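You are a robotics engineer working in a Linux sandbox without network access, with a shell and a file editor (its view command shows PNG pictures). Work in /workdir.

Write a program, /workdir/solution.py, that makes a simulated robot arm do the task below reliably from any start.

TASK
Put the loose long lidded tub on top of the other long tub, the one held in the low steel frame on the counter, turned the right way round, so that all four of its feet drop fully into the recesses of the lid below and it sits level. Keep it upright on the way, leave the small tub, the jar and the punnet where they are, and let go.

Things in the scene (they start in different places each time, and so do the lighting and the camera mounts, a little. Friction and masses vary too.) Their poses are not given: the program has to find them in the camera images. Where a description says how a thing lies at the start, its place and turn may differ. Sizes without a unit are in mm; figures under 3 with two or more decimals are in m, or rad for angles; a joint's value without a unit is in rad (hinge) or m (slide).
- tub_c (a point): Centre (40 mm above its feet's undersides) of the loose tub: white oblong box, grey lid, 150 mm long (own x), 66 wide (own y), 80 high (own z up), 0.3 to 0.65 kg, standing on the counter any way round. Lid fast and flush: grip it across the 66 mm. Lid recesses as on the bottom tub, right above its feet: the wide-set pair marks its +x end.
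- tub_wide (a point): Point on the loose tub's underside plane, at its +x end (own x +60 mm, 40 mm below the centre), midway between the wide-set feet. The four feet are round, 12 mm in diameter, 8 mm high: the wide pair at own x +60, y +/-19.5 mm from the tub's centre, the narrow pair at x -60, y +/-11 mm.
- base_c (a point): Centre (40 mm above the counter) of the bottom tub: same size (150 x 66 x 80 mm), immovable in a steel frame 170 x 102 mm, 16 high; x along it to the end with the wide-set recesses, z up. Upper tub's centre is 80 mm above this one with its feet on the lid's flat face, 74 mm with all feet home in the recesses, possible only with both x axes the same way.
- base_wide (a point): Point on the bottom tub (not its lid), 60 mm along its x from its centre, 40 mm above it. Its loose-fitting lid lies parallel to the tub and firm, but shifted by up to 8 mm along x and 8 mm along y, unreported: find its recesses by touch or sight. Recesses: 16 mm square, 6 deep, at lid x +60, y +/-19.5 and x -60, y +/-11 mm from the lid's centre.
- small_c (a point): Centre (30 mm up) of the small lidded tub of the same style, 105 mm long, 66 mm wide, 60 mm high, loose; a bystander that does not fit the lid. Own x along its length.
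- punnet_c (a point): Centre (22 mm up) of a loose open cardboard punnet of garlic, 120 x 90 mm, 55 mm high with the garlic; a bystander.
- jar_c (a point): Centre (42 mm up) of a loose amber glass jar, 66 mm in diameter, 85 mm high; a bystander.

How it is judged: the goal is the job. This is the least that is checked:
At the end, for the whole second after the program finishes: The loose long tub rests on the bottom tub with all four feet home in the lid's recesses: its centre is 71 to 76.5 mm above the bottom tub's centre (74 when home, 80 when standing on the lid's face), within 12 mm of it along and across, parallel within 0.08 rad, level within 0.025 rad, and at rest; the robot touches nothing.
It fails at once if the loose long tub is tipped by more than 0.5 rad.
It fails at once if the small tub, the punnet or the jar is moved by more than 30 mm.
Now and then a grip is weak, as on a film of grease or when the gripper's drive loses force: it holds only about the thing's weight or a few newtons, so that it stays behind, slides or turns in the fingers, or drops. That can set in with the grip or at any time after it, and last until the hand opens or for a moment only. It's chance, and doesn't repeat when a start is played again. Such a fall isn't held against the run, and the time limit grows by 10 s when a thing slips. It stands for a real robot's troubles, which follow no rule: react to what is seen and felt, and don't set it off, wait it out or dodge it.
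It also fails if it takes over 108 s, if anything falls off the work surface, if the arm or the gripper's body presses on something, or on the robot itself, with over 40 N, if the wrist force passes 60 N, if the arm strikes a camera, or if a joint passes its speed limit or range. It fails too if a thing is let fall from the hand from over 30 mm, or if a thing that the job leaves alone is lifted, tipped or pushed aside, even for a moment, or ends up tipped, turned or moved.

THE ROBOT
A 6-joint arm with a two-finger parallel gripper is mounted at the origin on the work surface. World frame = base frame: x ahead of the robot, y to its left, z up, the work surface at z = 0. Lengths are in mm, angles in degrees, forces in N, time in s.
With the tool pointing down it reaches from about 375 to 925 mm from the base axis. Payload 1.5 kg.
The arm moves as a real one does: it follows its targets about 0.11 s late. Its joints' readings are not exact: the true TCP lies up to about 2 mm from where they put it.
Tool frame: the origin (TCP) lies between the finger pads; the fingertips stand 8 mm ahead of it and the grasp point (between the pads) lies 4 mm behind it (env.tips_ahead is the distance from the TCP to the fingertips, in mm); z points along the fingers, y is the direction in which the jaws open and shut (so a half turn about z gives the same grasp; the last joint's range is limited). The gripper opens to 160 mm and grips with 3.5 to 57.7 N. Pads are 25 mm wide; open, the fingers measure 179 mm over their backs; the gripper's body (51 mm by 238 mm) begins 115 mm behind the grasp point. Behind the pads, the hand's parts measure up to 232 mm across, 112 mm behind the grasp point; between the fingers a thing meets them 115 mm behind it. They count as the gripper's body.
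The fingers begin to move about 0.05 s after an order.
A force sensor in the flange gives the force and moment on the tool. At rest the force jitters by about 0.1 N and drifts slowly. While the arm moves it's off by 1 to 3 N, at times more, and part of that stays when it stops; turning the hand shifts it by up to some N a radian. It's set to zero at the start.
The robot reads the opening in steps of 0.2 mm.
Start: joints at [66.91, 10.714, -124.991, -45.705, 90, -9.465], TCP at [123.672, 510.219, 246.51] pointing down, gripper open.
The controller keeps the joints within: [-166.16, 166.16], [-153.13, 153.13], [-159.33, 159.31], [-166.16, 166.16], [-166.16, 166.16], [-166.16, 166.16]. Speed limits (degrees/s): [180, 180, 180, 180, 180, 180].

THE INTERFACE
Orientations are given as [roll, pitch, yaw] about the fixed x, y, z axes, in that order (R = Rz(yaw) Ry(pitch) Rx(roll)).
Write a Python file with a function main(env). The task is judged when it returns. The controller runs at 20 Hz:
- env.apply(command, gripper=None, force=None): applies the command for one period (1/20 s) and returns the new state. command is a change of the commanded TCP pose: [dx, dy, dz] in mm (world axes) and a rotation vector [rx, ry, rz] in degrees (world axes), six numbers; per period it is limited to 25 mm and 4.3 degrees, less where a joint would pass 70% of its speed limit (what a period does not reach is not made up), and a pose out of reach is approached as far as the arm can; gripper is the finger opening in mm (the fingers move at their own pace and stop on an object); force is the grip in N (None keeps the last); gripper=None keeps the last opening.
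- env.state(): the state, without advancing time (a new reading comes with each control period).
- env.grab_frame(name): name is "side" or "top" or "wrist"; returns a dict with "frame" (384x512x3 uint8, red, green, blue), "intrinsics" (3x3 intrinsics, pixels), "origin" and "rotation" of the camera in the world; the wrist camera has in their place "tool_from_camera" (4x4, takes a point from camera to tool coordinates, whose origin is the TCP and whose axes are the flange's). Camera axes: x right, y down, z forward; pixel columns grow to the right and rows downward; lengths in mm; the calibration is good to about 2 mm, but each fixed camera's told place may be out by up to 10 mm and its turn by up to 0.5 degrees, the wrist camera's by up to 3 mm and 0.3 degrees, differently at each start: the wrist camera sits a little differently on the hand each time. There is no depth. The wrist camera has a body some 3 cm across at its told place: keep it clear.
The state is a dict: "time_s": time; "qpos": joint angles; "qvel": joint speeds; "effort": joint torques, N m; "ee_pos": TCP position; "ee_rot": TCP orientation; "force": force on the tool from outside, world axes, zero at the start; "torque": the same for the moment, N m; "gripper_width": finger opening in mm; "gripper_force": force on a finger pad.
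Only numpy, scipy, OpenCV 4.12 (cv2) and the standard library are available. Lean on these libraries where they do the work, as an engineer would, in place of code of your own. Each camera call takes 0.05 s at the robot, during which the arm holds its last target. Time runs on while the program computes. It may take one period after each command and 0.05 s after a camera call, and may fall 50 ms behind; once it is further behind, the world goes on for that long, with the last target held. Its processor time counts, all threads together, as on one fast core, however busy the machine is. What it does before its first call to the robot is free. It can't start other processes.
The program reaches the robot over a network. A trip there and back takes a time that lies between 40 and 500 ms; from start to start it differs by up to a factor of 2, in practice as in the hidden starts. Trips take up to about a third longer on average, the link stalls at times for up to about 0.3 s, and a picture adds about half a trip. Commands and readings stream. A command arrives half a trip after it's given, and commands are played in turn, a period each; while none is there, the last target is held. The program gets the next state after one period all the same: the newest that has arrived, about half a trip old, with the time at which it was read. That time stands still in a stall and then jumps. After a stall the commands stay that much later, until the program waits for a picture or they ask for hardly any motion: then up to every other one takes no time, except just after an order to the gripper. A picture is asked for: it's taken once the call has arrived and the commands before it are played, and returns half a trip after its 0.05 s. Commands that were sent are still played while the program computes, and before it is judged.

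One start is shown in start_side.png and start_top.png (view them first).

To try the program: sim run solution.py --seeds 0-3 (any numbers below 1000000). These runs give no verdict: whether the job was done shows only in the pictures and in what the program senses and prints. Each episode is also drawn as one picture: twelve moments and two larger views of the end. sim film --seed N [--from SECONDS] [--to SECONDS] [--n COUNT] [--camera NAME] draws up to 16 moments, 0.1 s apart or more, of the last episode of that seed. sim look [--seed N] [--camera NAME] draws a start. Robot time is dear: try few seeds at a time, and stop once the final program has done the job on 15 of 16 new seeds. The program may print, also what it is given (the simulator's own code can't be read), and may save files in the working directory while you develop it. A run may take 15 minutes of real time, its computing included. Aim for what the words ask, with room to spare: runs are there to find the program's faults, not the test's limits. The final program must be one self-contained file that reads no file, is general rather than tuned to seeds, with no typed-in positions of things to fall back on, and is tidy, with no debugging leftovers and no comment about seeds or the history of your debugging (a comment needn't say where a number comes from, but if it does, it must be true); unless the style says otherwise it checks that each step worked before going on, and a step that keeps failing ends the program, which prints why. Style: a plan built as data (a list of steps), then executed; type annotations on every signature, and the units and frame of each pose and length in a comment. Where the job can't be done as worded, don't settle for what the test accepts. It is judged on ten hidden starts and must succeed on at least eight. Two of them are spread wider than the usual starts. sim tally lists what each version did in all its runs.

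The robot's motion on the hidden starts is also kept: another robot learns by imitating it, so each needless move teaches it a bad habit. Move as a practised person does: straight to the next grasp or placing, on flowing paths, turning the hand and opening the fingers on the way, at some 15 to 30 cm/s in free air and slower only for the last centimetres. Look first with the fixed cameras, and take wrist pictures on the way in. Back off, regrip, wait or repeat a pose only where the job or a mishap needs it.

View /workdir/start_side.png

View /workdir/start_top.png

```bash
cd /workdir; ls -la; sim --help; sim run --help; sim look --help; sim film --help; nproc; python3 -c "import cv2,scipy,numpy;print(cv2.__version__,scipy.__version__,numpy.__version__)"
```

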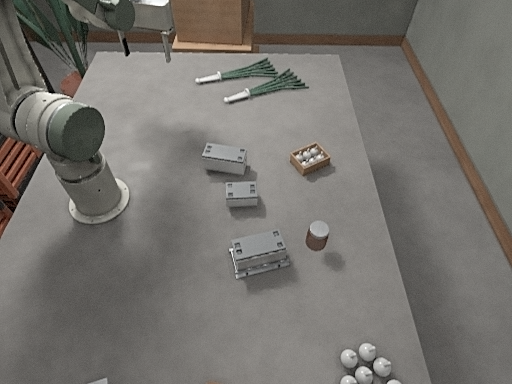

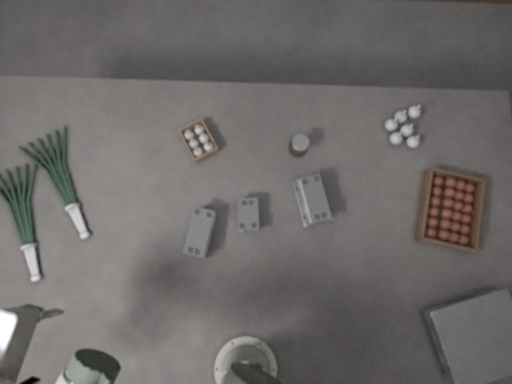

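```text
total 508
drwxr-xr-x  3 agent agent   4096 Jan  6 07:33 .
drwxr-xr-x 23 root  root    4096 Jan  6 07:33 ..
drwxr-xr-x  2 agent agent   4096 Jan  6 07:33 pics
-rw-r--r--  1 agent agent 275735 Jan  1  1970 start_side.png
-rw-r--r--  1 agent agent 225488 Jan  1  1970 start_top.png
usage: sim [-h] {run,look,film,tally} ...

positional arguments:
  {run,look,film,tally}

options:
  -h, --help            show this help message and exit
usage: sim run [-h] [--seeds SEEDS] [--film] program

positional arguments:
  program

options:
  -h, --help     show this help message and exit
  --seeds SEEDS
  --film
usage: sim look [-h] [--seed SEED] [--camera CAMERA]

options:
  -h, --help       show this help message and exit
  --seed SEED
  --camera CAMERA
usage: sim film [-h] [--seed SEED] [--from START] [--to STOP] [--n N]
                [--camera CAMERA]

options:
  -h, --help       show this help message and exit
  --seed SEED
  --from START
  --to STOP
  --n N
  --camera CAMERA
4
4.12.0 1.16.1 2.3.5
```

```bash
cd /workdir; for s in 0 1 2 3 4 5; do sim look --seed $s; done; sim look --seed 0 --camera wrist; ls pics
```

```text
picture: /workdir/pics/look_1.png
picture: /workdir/pics/look_2.png
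picture: /workdir/pics/look_3.png
picture: /workdir/pics/look_4.png
picture: /workdir/pics/look_5.png
picture: /workdir/pics/look_6.png
picture: /workdir/pics/look_7.png
look_1.png
look_2.png
look_3.png
look_4.png
look_5.png
look_6.png
look_7.png
```

View /workdir/pics/look_1.png

View /workdir/pics/look_7.png

```bash
cd /workdir; python3 -c "
import cv2,numpy as np
I=[cv2.imread(f'pics/look_{i}.png') for i in range(1,7)]
print([i.shape for i in I])
cv2.imwrite('m.png',np.vstack([np.hstack(I[:3]),np.hstack(I[3:])]))"
```

View /workdir/m.png

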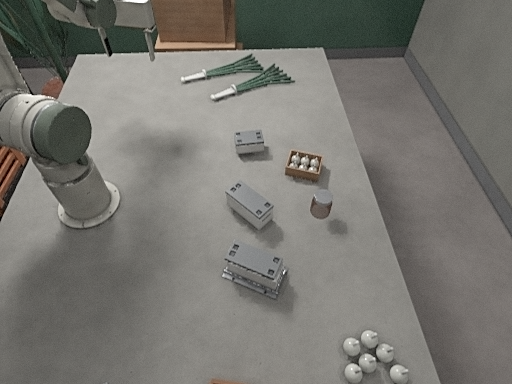

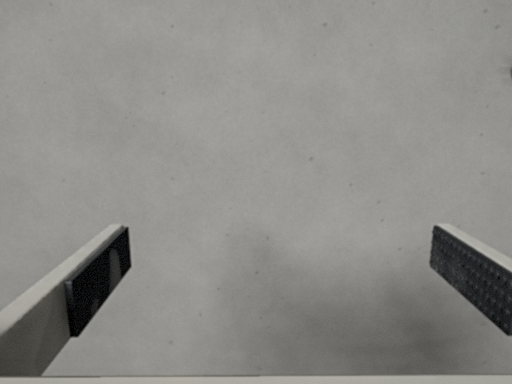

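```text
[(384, 512, 3), (384, 512, 3), (384, 512, 3), (384, 512, 3), (384, 512, 3), (384, 512, 3)]
```

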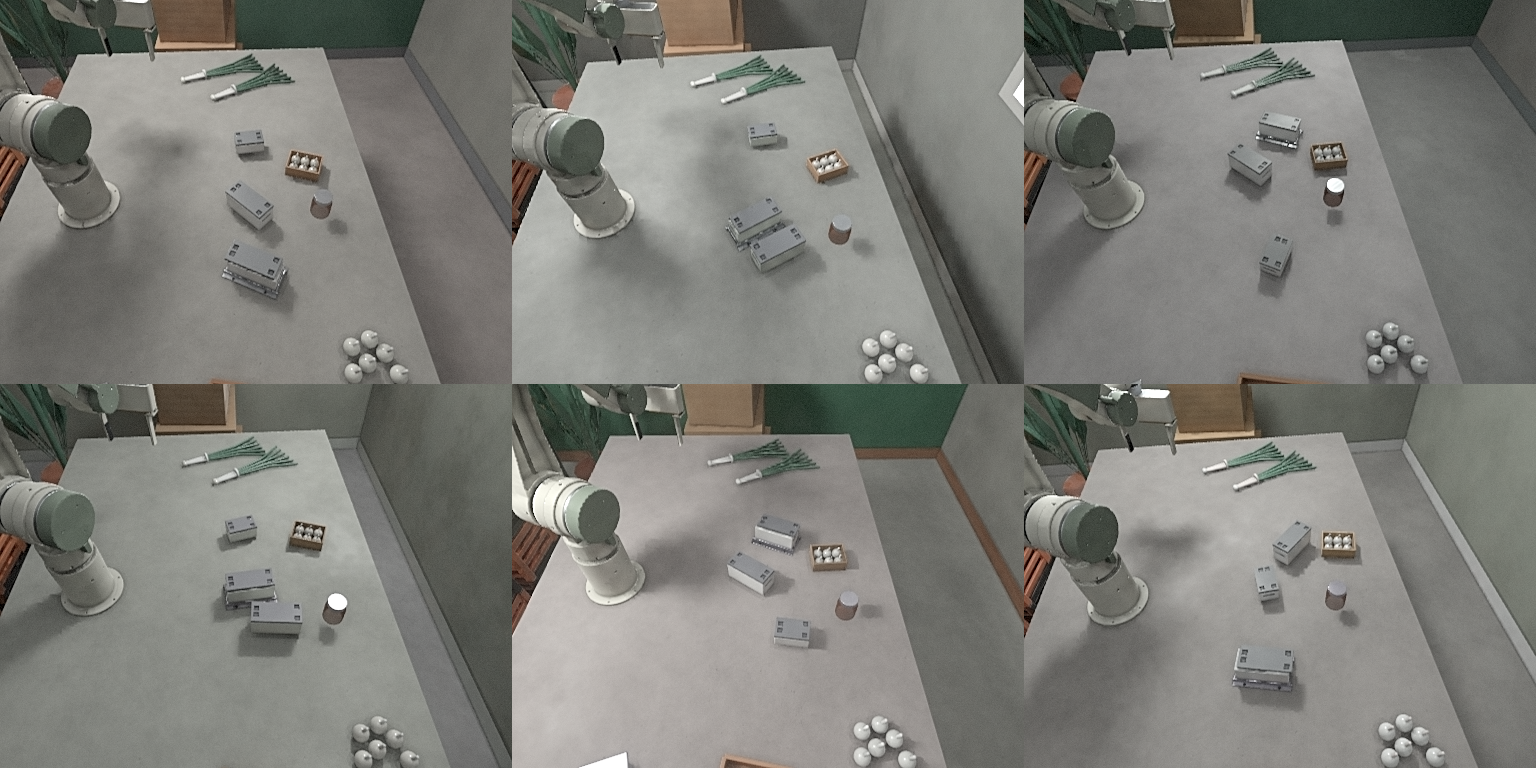

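```bash
cd /workdir; mkdir -p data; cat > cap.py <<'E'
import numpy as np, pickle, time, os
def main(env):
    np.set_printoptions(precision=3,suppress=True)
    d={}
    s=env.state(); d['s']=s
    for n in ('top','side','wrist'):
        d[n]=env.grab_frame(n); print(n,env.state()['time_s'],{k:v for k,v in d[n].items() if k!='frame'})
    print(s, env.tips_ahead, [a for a in dir(env) if a[0]!='_'])
    k=len([f for f in os.listdir('/workdir/data') if f.startswith('cap')])
    pickle.dump(d,open(f'/workdir/data/cap_{time.time_ns()}.pkl','wb'))
E
sim run cap.py --seeds 0-1; ls data
```

```text
seed 0: ran (2.89 s)
  peaks (forces smoothed over 0.04 s; joint_speed as a share of its limit): {'wrist_N': 0.06, 'joint_speed': 0.0}
  printed:
    top 0.3583 {'intrinsics': array([[355.473,   0.   , 258.404],
           [  0.   , 355.473, 187.794],
           [  0.   ,   0.   ,   1.   ]]), 'origin': array([ 376.337,  -21.556, 1203.093]), 'rotation': array([-170.488,   -0.084,  -90.582])}
    side 0.9083 {'intrinsics': array([[349.955,   0.   , 257.67 ],
           [  0.   , 349.955, 187.037],
           [  0.   ,   0.   ,   1.   ]]), 'origin': array([ 510.695, -735.49 ,  956.436]), 'rotation': array([-140.997,   -0.1  ,   -3.959])}
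    wrist 1.4083 {'intrinsics': array([[389.884,   0.   , 253.23 ],
           [  0.   , 389.884, 196.312],
           [  0.   ,   0.   ,   1.   ]]), 'tool_from_camera': array([[   0.   ,   -0.975,   -0.223,   70.491],
           [   1.   ,    0.   ,    0.001,  -13.977],
           [  -0.001,   -0.223,    0.975, -191.015],
           [   0.   ,    0.   ,    0.   ,    1.   ]])}
    {'time_s': 0.0, 'qpos': array([  66.91 ,   11.028, -124.995,  -45.376,   90.002,   -9.466]), 'qvel': array([ 0.026, -0.019, -0.032, -0.048, -0.047,  0.023]), 'effort': array([  0.018, -31.793,  21.519,  -4.979,  -0.016,   0.007]), 'ee_pos': array([122.844, 508.292, 242.47 ]), 'ee_rot': array([-179.891,    0.638,   76.376]), 'force': array([0., 0., 0.]), 'torque': array([-0.   , -0.001,  0.001]), 'gripper_force': 0.0, 'gripper_width': 159.98399999999998} 8.0 ['Unreachable', 'apply', 'grab_frame', 'state', 'tips_ahead']
seed 1: ran (2.46 s)
  peaks (forces smoothed over 0.04 s; joint_speed as a share of its limit): {'wrist_N': 0.06, 'joint_speed': 0.0}
  printed:
    top 0.2667 {'intrinsics': array([[355.473,   0.   , 258.404],
           [  0.   , 355.473, 187.794],
           [  0.   ,   0.   ,   1.   ]]), 'origin': array([ 352.995,   -9.792, 1221.628]), 'rotation': array([-170.038,    0.329,  -91.151])}
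    side 0.6333 {'intrinsics': array([[349.955,   0.   , 257.67 ],
           [  0.   , 349.955, 187.037],
           [  0.   ,   0.   ,   1.   ]]), 'origin': array([ 510.015, -721.238,  972.411]), 'rotation': array([-141.771,    1.098,   -5.589])}
    wrist 1.0417 {'intrinsics': array([[389.884,   0.   , 253.23 ],
           [  0.   , 389.884, 196.312],
           [  0.   ,   0.   ,   1.   ]]), 'tool_from_camera': array([[   0.   ,   -0.975,   -0.223,   70.491],
           [   1.   ,    0.   ,    0.001,  -13.977],
           [  -0.001,   -0.223,    0.975, -191.017],
           [   0.   ,    0.   ,    0.   ,    1.   ]])}
    {'time_s': 0.0, 'qpos': array([  66.91 ,   11.029, -124.995,  -45.376,   90.002,   -9.465]), 'qvel': array([-0.01 ,  0.007, -0.024, -0.028,  0.054,  0.069]), 'effort': array([  0.023, -31.821,  21.53 ,  -4.976,   0.008,   0.019]), 'ee_pos': array([122.84 , 508.29 , 242.465]), 'ee_rot': array([-179.891,    0.639,   76.376]), 'force': array([0., 0., 0.]), 'torque': array([0.012, 0.008, 0.004]), 'gripper_force': 0.0, 'gripper_width': 159.98399999999998} 8.0 ['Unreachable', 'apply', 'grab_frame', 'state', 'tips_ahead']
2 run
cap_1799220892932398626.pkl
cap_1799220893050971321.pkl
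```

```bash
cd /workdir; cat > rect.py <<'E'
import numpy as np,cv2,pickle,glob
from scipy.spatial.transform import Rotation as R
rows=[]
for f in sorted(glob.glob('data/cap*')):
    d=pickle.load(open(f,'rb')); r=[]
    for n in('top','side'):
        c=d[n];Rm=R.from_euler('xyz',c['rotation'],degrees=True).as_matrix()
        A=np.array([[1,0,300],[0,-1,350],[0,0,80.]]);A[:,2]-=c['origin']
        H=c['intrinsics']@Rm.T@A
        r.append(cv2.warpPerspective(c['frame'],H,(600,700),flags=cv2.INTER_CUBIC|cv2.WARP_INVERSE_MAP))
    rows.append(np.hstack(r))
cv2.imwrite('m.png',np.vstack(rows)[...,::-1])
E
python3 rect.py
```

View /workdir/m.png

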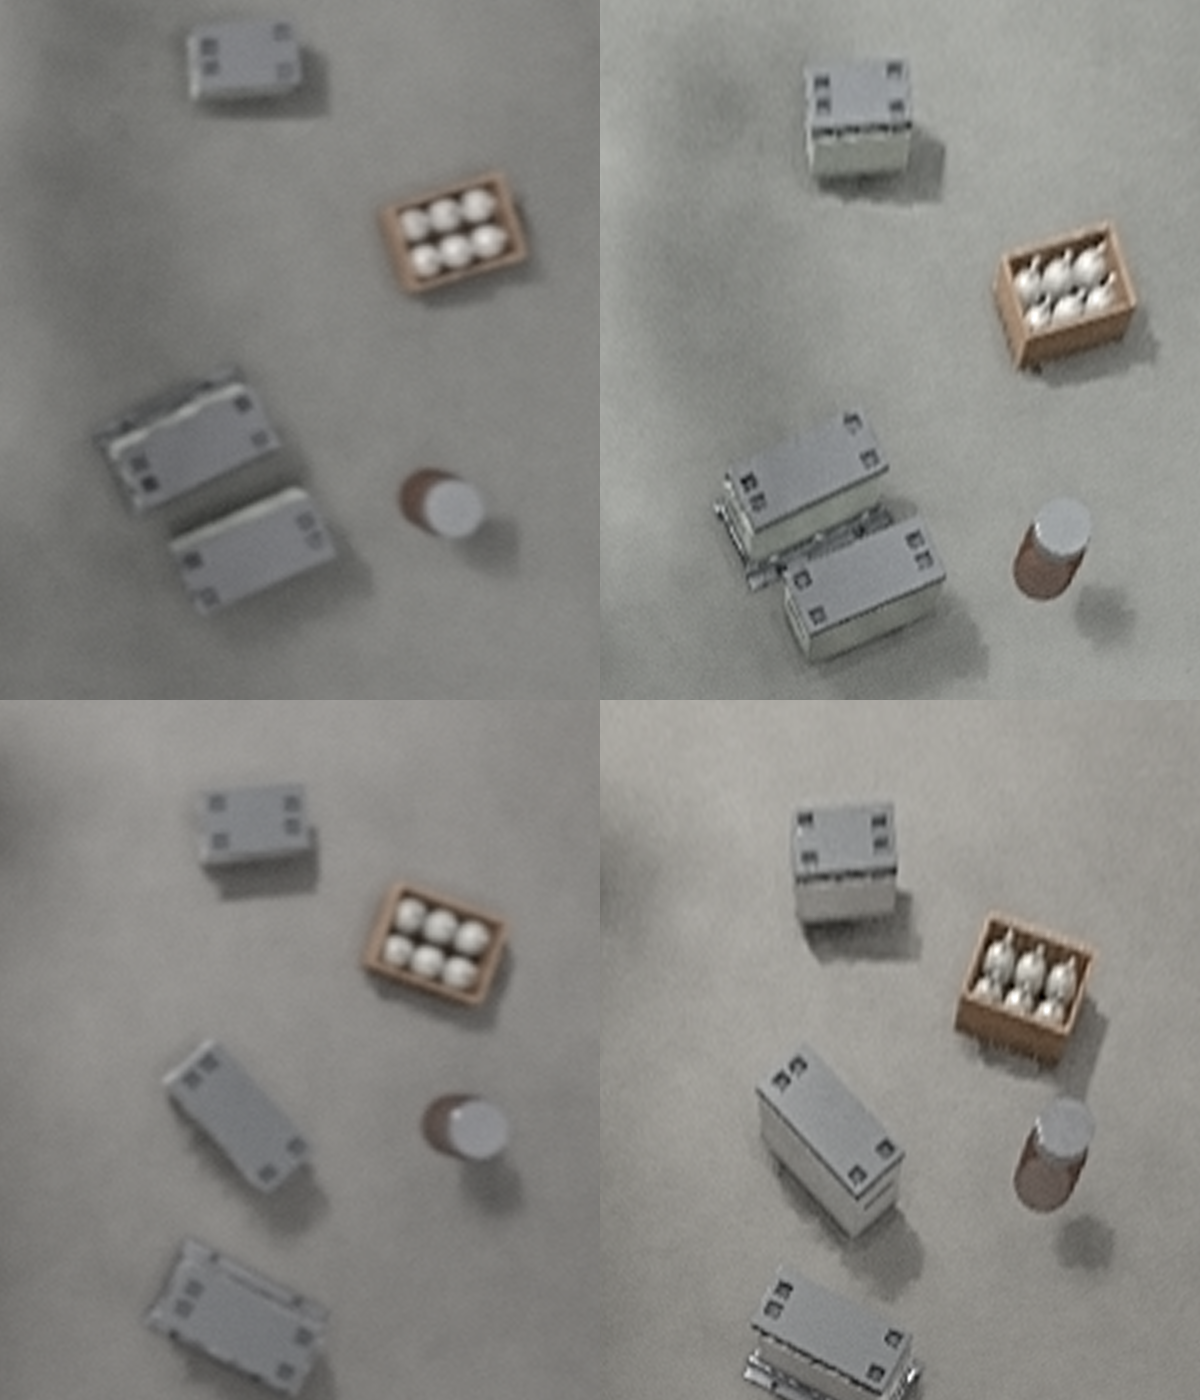

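```bash
cd /workdir; mkdir -p bank; time (for s in $(seq 0 39); do for c in top side; do p=$(sim look --seed $s --camera $c | awk '{print $2}'); mv $p bank/${c}_$s.png; done; done); python3 -c "
import cv2,numpy as np
I=[cv2.imread(f'bank/top_{i}.png')[70:310,100:420] for i in range(30)]
cv2.imwrite('m.png',np.vstack([np.hstack(I[i:i+5]) for i in range(0,30,5)]))"
```

View /workdir/m.png

```text

real	1m36.517s
user	0m2.587s
sys	0m0.925s
```

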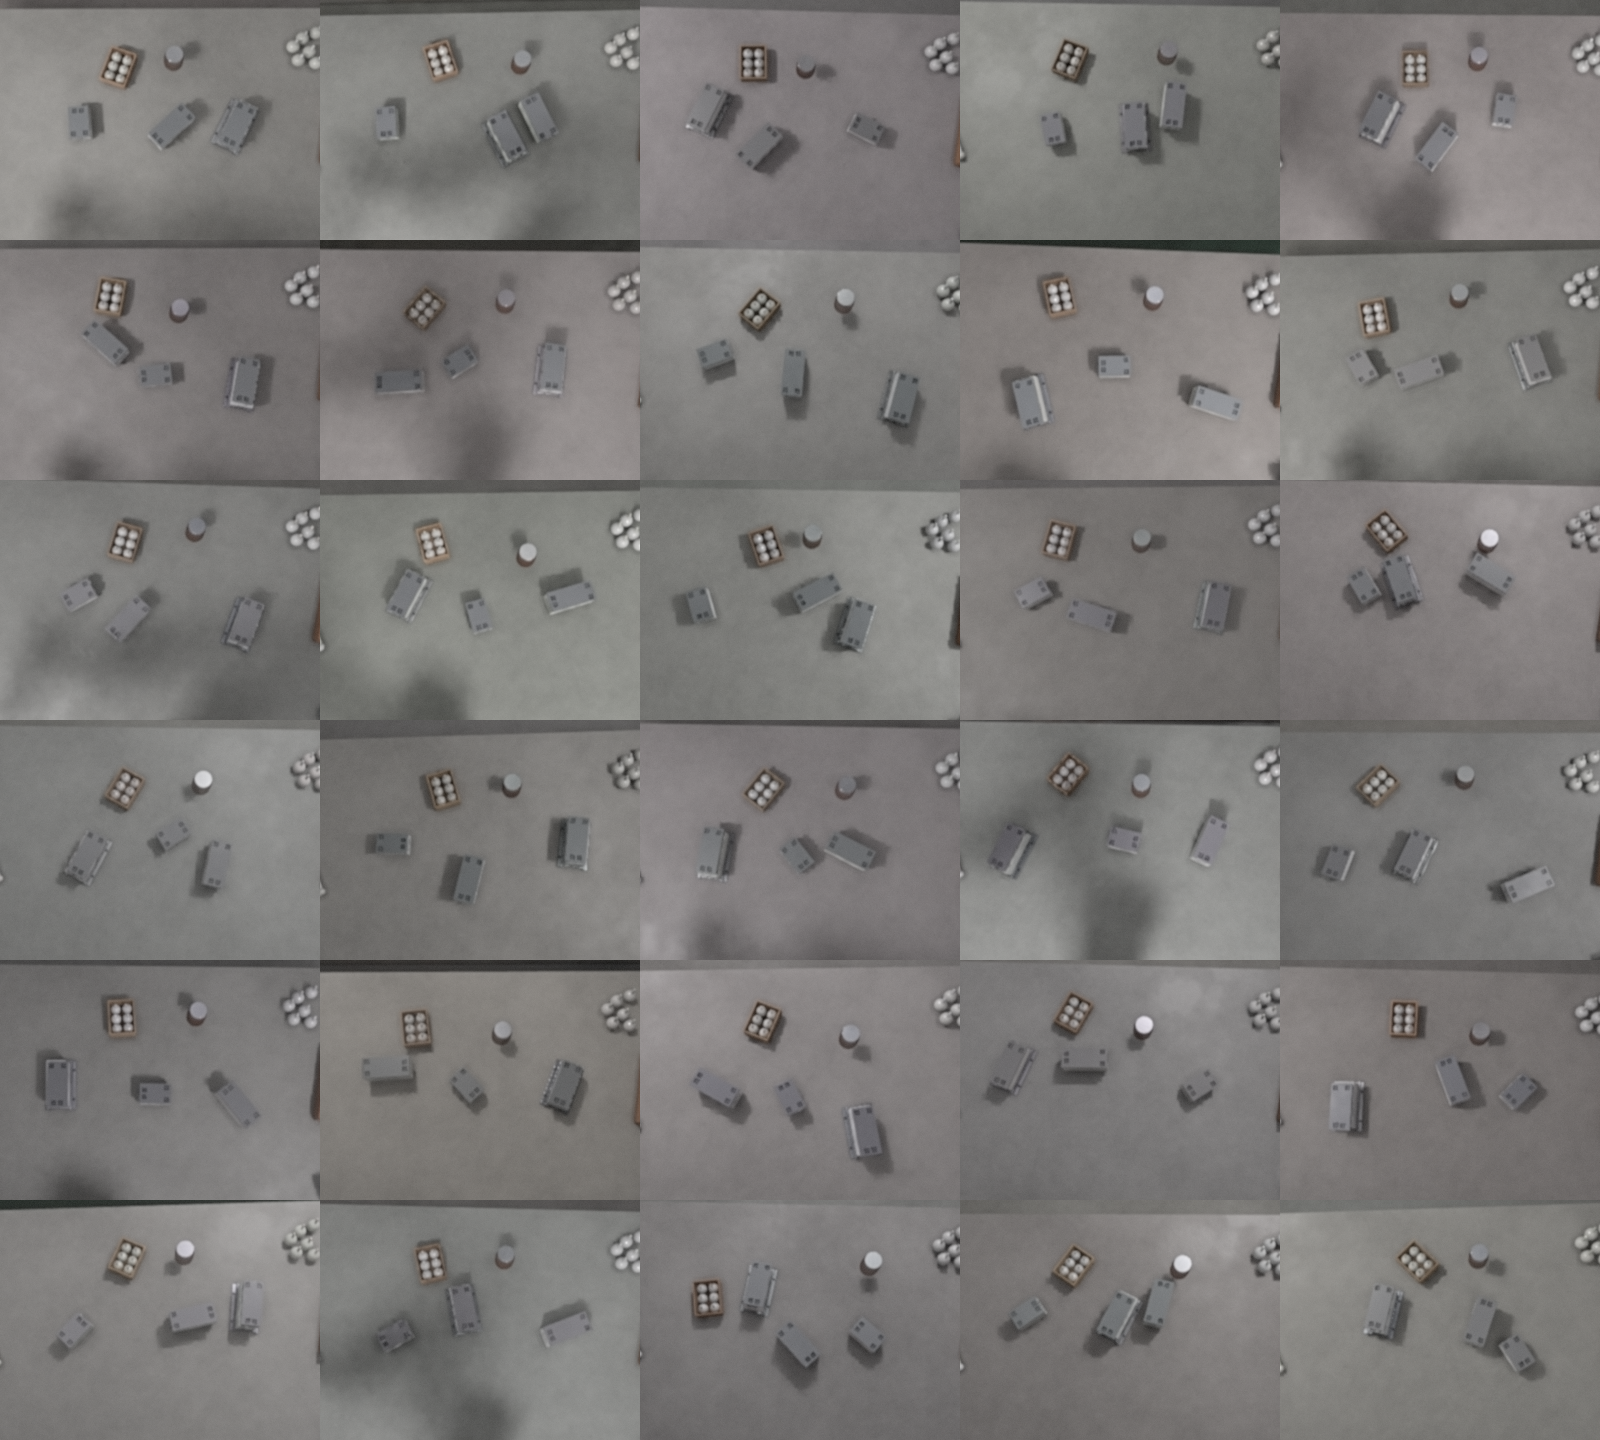

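```bash
cd /workdir; cat > det.py <<'E'
import numpy as np,cv2,time
from scipy.spatial.transform import Rotation as R
REC=np.array([[60,19.5],[60,-19.5],[-60,11],[-60,-11.]])
def rot2(a): return np.array([[np.cos(a),-np.sin(a)],[np.sin(a),np.cos(a)]])
def rectify(img,K,Rm,o,org,yaw,z,size,res):
    A=np.zeros((3,3));A[:2,:2]=rot2(yaw)*res;A[:,2]=np.r_[org,z]-o
    return cv2.warpPerspective(img,K@Rm.T@A,size,flags=cv2.INTER_LINEAR|cv2.WARP_INVERSE_MAP,borderMode=cv2.BORDER_REPLICATE)
def template(res):
    n=8; w,h=int(round(144/res))|1,int(round(60/res))|1
    x=((np.arange(w*n)+.5)/n-w/2)*res;y=((np.arange(h*n)+.5)/n-h/2)*res
    X,Y=np.meshgrid(x,y);T=np.ones_like(X)
    for a,b in REC:T[(abs(X-a)<8)&(abs(Y-b)<8)]=0
    return cv2.GaussianBlur(cv2.resize(T.astype('f4'),(w,h),interpolation=cv2.INTER_AREA),(0,0),2.5/res)
def find(img,K,Rm,o):
    g=np.log(img.astype('f4').mean(2)+8)
    res=2.5;org=np.array([200.,-550]);P=rectify(g,K,Rm,o,org,0,80,(320,440),res)
    S=cv2.GaussianBlur(P,(0,0),1.2)
    B=cv2.morphologyEx(S,cv2.MORPH_BLACKHAT,cv2.getStructuringElement(cv2.MORPH_ELLIPSE,(11,11)))
    B=cv2.GaussianBlur(B,(0,0),1.2)
    pk=(B==cv2.dilate(B,np.ones((5,5))))&(B>.02)
    iy,ix=np.nonzero(pk);pts=np.c_[ix,iy]*res+org
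    d=pts[None]-pts[:,None];L=np.linalg.norm(d,axis=2)
    i,j=np.nonzero(abs(L-39)<7)
    ey=d[i,j]/L[i,j,None];ex=np.c_[ey[:,1],-ey[:,0]];mid=(pts[i]+pts[j])/2
    base=np.arctan2(ex[:,1],ex[:,0])
    ang=base[:,None]+np.radians(np.arange(-12,13,2))
    def samp(Im,lx,ly):
        x=mid[:,:1]+np.cos(ang)*(lx-60)-np.sin(ang)*ly;y=mid[:,1:]+np.sin(ang)*(lx-60)+np.cos(ang)*ly
        return cv2.remap(Im,((x-org[0])/res).astype('f4'),((y-org[1])/res).astype('f4'),cv2.INTER_LINEAR)
    sc=np.min([samp(B,*r) for r in REC],0)-np.max([samp(B,x,y) for x in(-35,-12,12,35) for y in(-15,0,15)],0)
    k=sc.argmax(1);s=sc.max(1);out=[]
    T=template(2.)
    for n in np.argsort(-s)[:10]:
        a=ang[n,k[n]];c=mid[n]-60*np.array([np.cos(a),np.sin(a)]);best=(-1,)
        for da in np.radians([-4,-2,0,2,4]):
            w,h=T.shape[1]+8,T.shape[0]+8
            o2=c-rot2(a+da)@np.array([w-1,h-1])
            M=cv2.matchTemplate(rectify(g,K,Rm,o,o2,a+da,80,(w,h),2.),T,cv2.TM_CCOEFF_NORMED)
            _,m,_,l=cv2.minMaxLoc(M)
            if m>best[0]:best=(m,c+rot2(a+da)@(np.array(l)-4)*2.,a+da,s[n])
        out.append(best)
    out.sort(key=lambda b:-b[0]);keep=[]
    for b in out:
        if all(np.linalg.norm(b[1]-q[1])>50 for q in keep):keep.append(b)
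    return keep
CAM={'top':(np.array([[355.473,0,258.404],[0,355.473,187.794],[0,0,1]]),R.from_euler('xyz',[-170.3,0,-90.8],degrees=True).as_matrix(),np.array([365,-15,1210.])),
'side':(np.array([[349.955,0,257.67],[0,349.955,187.037],[0,0,1]]),R.from_euler('xyz',[-141.4,.5,-4.8],degrees=True).as_matrix(),np.array([510,-728,964.]))}
if __name__=='__main__':
  for s in range(40):
    for c in CAM:
        t=time.process_time();r=find(cv2.imread(f'bank/{c}_{s}.png'),*CAM[c])
        print(s,c[0],'%.2f'%(time.process_time()-t),' | '.join('%.2f (%.2f) %4.0f %4.0f %4.0f'%(b[0],b[3],*b[1],np.degrees(b[2])) for b in r[:3]))
E
python3 det.py
```

```text
0 t 0.13 0.95 (0.17)  534 -271  -28 | 0.94 (0.15)  535  -58  -48 | 0.45 (0.00)  677 -285  177
0 s 0.04 0.88 (0.32)  530  -63  -48 | 0.86 (0.33)  528 -273  -29 | 0.46 (0.00)  710  472   87
1 t 0.04 0.81 (0.16)  503 -107   27 | 0.80 (0.10)  561 -213 -155 | 0.28 (0.06)  906 -507   -4
1 s 0.04 0.85 (0.27)  568 -226 -155 | 0.85 (0.29)  509 -120   27 | 0.56 (0.04)  886   34  162
2 t 0.03 0.97 (0.20)  474  111  135 | 0.93 (0.15)  602  287  -25 | 0.56 (0.00)  694  222  -79
2 s 0.04 0.86 (0.24)  583  305  -24 | 0.84 (0.26)  460  122  135 | 0.50 (0.04)  739  -15   87
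3 t 0.03 0.95 (0.19)  603 -198  -10 | 0.95 (0.18)  536  -69    2 | 0.57 (0.00)  793  232 -109
3 s 0.04 0.87 (0.32)  533  -48    5 | 0.85 (0.31)  604 -179   -8 | 0.53 (0.00)  458  388  107
4 t 0.03 0.90 (0.13)  467   -9  142 | 0.89 (0.12)  574  180  -27 | 0.58 (0.10)  536   65   64
4 s 0.04 0.90 (0.24)  499    7  140 | 0.89 (0.22)  610  193  -29 | 0.58 (0.00)  430  112  -76
5 t 0.03 0.95 (0.13)  617  159   48 | 0.95 (0.15)  483 -295  -13 | 0.65 (0.05)  886   89   -2
5 s 0.04 0.90 (0.26)  611  138   48 | 0.87 (0.30)  492 -316  -11 | 0.63 (0.02)  885   47    0
6 t 0.04 0.92 (0.06)  527 -258   -8 | 0.91 (0.14)  489  240  -87 | 0.55 (0.00)  514  478  119
6 s 0.04 0.87 (0.33)  519  226  -90 | 0.85 (0.23)  543 -267  -12 | 0.63 (0.13)  655   18   41
7 t 0.04 0.97 (0.18)  429 -350  -18 | 0.91 (0.19)  514    1  174 | 0.63 (0.01)  600  161  130
7 s 0.04 0.85 (0.26)  531   17  178 | 0.85 (0.33)  465 -330  -15 | 0.75 (0.12)  661  177  -38
8 t 0.04 0.97 (0.14)  420  271   15 | 0.93 (0.09)  410 -329   70 | 0.57 (0.02)  899  184   -4
8 s 0.04 0.89 (0.15)  419  231   15 | 0.80 (0.15)  417 -356   72 | 0.57 (0.03)  864 -171   -1
9 t 0.04 0.94 (0.14)  515   48  -72 | 0.93 (0.13)  557 -322   16 | 0.48 (0.01)  592  122   27
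9 s 0.04 0.89 (0.26)  512   41  -74 | 0.81 (0.21)  538 -334   13 | 0.43 (0.00)  629  455   95
10 t 0.04 0.85 (0.10)  477 -299  -23 | 0.85 (0.07)  494   81  -43 | 0.68 (0.00)  631   52   27
10 s 0.04 0.88 (0.24)  471   72  -44 | 0.83 (0.16)  452 -314  -24 | 0.61 (0.05)  628   89  -22
11 t 0.04 0.92 (0.13)  561 -317  -75 | 0.90 (0.14)  578  220  -27 | 0.63 (0.01)  871  165   -3
11 s 0.04 0.83 (0.14)  575 -316  -77 | 0.83 (0.16)  615  212  -30 | 0.67 (0.04)  613   30 -124
12 t 0.03 0.93 (0.16)  580  -78  -63 | 0.88 (0.15)  474 -208  -20 | 0.66 (0.02)  621   46   26
12 s 0.04 0.86 (0.19)  577 -106  -60 | 0.80 (0.17)  480 -239  -16 | 0.46 (0.03)  685 -134 -150
13 t 0.03 0.94 (0.16)  532 -333  -15 | 0.91 (0.11)  505   72   72 | 0.51 (0.00)  785  270 -109
13 s 0.04 0.80 (0.27)  528 -345  -13 | 0.78 (0.14)  500   54   72 | 0.57 (0.00)  483  361  122
14 t 0.04 0.94 (0.13)  627  108   18 | 0.94 (0.09)  641 -192   57 | 0.46 (0.00)  706   62   48
14 s 0.04 0.86 (0.23)  627 -196   58 | 0.66 (0.03)  874  132    1 | 0.57 (0.17)  600  107   10
15 t 0.04 0.91 (0.11)  510  213  -28 | 0.90 (0.11)  474 -205  -14 | 0.60 (0.14)  616  156  150
15 s 0.04 0.89 (0.23)  480  207  -27 | 0.85 (0.18)  458 -208  -13 | 0.64 (0.09)  612  110  -21
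16 t 0.04 0.92 (0.17)  429   16  -14 | 0.92 (0.18)  551 -336   -8 | 0.66 (0.01)  736    2   95
16 s 0.04 0.90 (0.20)  461   46  -18 | 0.87 (0.18)  568 -312  -12 | 0.64 (0.01)  769  -46   99
17 t 0.04 0.95 (0.12)  517 -183 -118 | 0.85 (0.13)  525  271   -9 | 0.49 (0.04)  640  171  147
17 s 0.04 0.91 (0.38)  506  292   -8 | 0.87 (0.27)  517 -157 -116 | 0.62 (0.01)  632 -168 -190
18 t 0.04 0.94 (0.10)  548 -316  -25 | 0.86 (0.14)  538  347  -27 | 0.62 (0.07)  650  -79  -10
18 s 0.04 0.85 (0.29)  486  369  -24 | 0.81 (0.25)  540 -300  -21 | 0.60 (0.06)  627  -93  171
19 t 0.04 0.90 (0.11)  513   64  -25 | 0.80 (0.08)  407 -304  -68 | 0.46 (0.01)  501 -463 -102
19 s 0.04 0.88 (0.19)  546   18  -30 | 0.83 (0.15)  425 -331  -72 | 0.54 (0.05)  587  492  -73
20 t 0.04 0.94 (0.22)  543  309    0 | 0.87 (0.07)  470 -275 -143 | 0.65 (0.01)  899  101   -3
20 s 0.04 0.86 (0.26)  483 -303 -142 | 0.86 (0.18)  547  259    2 | 0.69 (0.02)  487  333  -71
21 t 0.04 0.94 (0.10)  534 -299  -24 | 0.89 (0.11)  601  283   94 | 0.52 (0.00)  582 -403  107
21 s 0.04 0.90 (0.28)  608  246   94 | 0.84 (0.25)  546 -326  -23 | 0.62 (0.09)  629   28 -148
22 t 0.04 0.95 (0.12)  534  256 -120 | 0.94 (0.14)  388 -230    9 | 0.46 (0.00)  545  480  128
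22 s 0.04 0.82 (0.26)  397 -243    8 | 0.68 (0.06)  541  210 -120 | 0.56 (0.01)  551  487  -77
23 t 0.04 0.96 (0.11)  609  341  -24 | 0.93 (0.18)  630   93  -92 | 0.58 (0.03)  638  210   84
23 s 0.04 0.91 (0.28)  610  334  -23 | 0.90 (0.23)  633   88  -90 | 0.65 (0.11)  711  181  -55
24 t 0.04 0.94 (0.09)  554  -62 -160 | 0.91 (0.10)  473  298   -2 | 0.45 (0.00)  443  597  -75
24 s 0.04 0.93 (0.33)  471  325   -2 | 0.77 (0.20)  559  -38 -160 | 0.37 (0.01)  874 -498    5
25 t 0.04 0.93 (0.11)  565 -128  101 | 0.78 (0.11)  605 -323   -7 | 0.46 (0.02)  758  -20 -106
25 s 0.05 0.89 (0.18)  533 -135  101 | 0.75 (0.13)  575 -326   -6 | 0.46 (0.01)  862   47    2
26 t 0.04 0.93 (0.07)  521 -304  -70 | 0.92 (0.12)  592   29    9 | 0.55 (0.00)  549  134  -74
26 s 0.04 0.86 (0.20)  528 -313  -65 | 0.86 (0.26)  575   26   15 | 0.66 (0.02)  592  112  -36
27 t 0.04 0.93 (0.13)  677  115  -11 | 0.91 (0.22)  478  -15   42 | 0.50 (0.00)  750 -594  109
27 s 0.04 0.87 (0.21)  655  108  -10 | 0.87 (0.18)  466  -22   43 | 0.61 (0.00)  773   87  170
28 t 0.04 0.91 (0.09)  611 -149  165 | 0.89 (0.12)  570   -8  -29 | 0.55 (0.02)  673   38   45
28 s 0.04 0.88 (0.22)  602   -6  -30 | 0.86 (0.20)  640 -145  164 | 0.60 (0.04)  707  -23 -137
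29 t 0.04 0.96 (0.16)  549 -153  160 | 0.93 (0.14)  600  176  -13 | 0.66 (0.01)  668 -176   -4
29 s 0.04 0.86 (0.29)  546 -145  158 | 0.82 (0.27)  605  170  -15 | 0.58 (0.15)  698   90  -39
30 t 0.04 0.93 (0.10)  445  180   31 | 0.90 (0.12)  505 -305    7 | 0.30 (0.04)  458   68  110
30 s 0.05 0.90 (0.16)  455  141   30 | 0.83 (0.11)  503 -332    5 | 0.42 (0.01)  886   74   19
31 t 0.04 0.92 (0.17)  584   73  165 | 0.86 (0.12)  506 -357   -4 | 0.66 (0.01)  870  121   -8
31 s 0.04 0.86 (0.21)  601   49  164 | 0.77 (0.21)  528 -380   -5 | 0.68 (0.01)  870 -160    2
32 t 0.04 0.93 (0.14)  552 -237   65 | 0.71 (0.10)  612  311  -10 | 0.45 (0.00)  601  -99 -105
32 s 0.04 0.87 (0.24)  627  262  -14 | 0.73 (0.21)  540 -253   60 | 0.65 (0.02)  710   74  -52
33 t 0.04 0.95 (0.11)  641   53  114 | 0.83 (0.11)  455 -269  -17 | 0.68 (0.15)  592  165  -66
33 s 0.04 0.88 (0.15)  639   55  113 | 0.85 (0.30)  459 -252  -16 | 0.54 (0.03)  739   -7   46
34 t 0.04 0.94 (0.12)  411 -193 -113 | 0.92 (0.09)  507  273    8 | 0.32 (0.01)  605  173  144
34 s 0.04 0.90 (0.12)  544  292    4 | 0.89 (0.14)  431 -180 -115 | 0.49 (0.02)  480  -68 -107
35 t 0.04 0.96 (0.09)  519 -352   25 | 0.92 (0.12)  554  168   13 | 0.48 (0.00)  603  -84  134
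35 s 0.04 0.88 (0.25)  562  162    9 | 0.83 (0.22)  515 -340   23 | 0.66 (0.03)  618 -275 -140
36 t 0.04 0.94 (0.17)  410  273   32 | 0.93 (0.12)  508   40   -7 | 0.59 (0.07)  417  144  -70
36 s 0.04 0.83 (0.17)  522   -9   -8 | 0.78 (0.15)  428  210   28 | 0.44 (0.03)  426   32  -95
37 t 0.04 0.95 (0.14)  476 -135  -37 | 0.95 (0.16)  493  268   11 | 0.49 (0.03)  750  -74   63
37 s 0.04 0.89 (0.25)  545  276    8 | 0.73 (0.27)  503 -118  -40 | 0.56 (0.03)  765 -130   86
38 t 0.04 0.95 (0.15)  486 -208  101 | 0.93 (0.11)  468  183    6 | 0.64 (0.08)  515  -86 -126
38 s 0.04 0.89 (0.19)  472  184    6 | 0.85 (0.23)  486 -198  100 | 0.58 (0.00)  591  185 -184
39 t 0.04 0.92 (0.12)  559  231   11 | 0.86 (0.09)  609  -90  -11 | 0.02 (0.00)  154 -561   16
39 s 0.04 0.76 (0.12)  612 -127  -10 | 0.75 (0.10)  560  177    8 | 0.51 (0.01)  522  474  109
```

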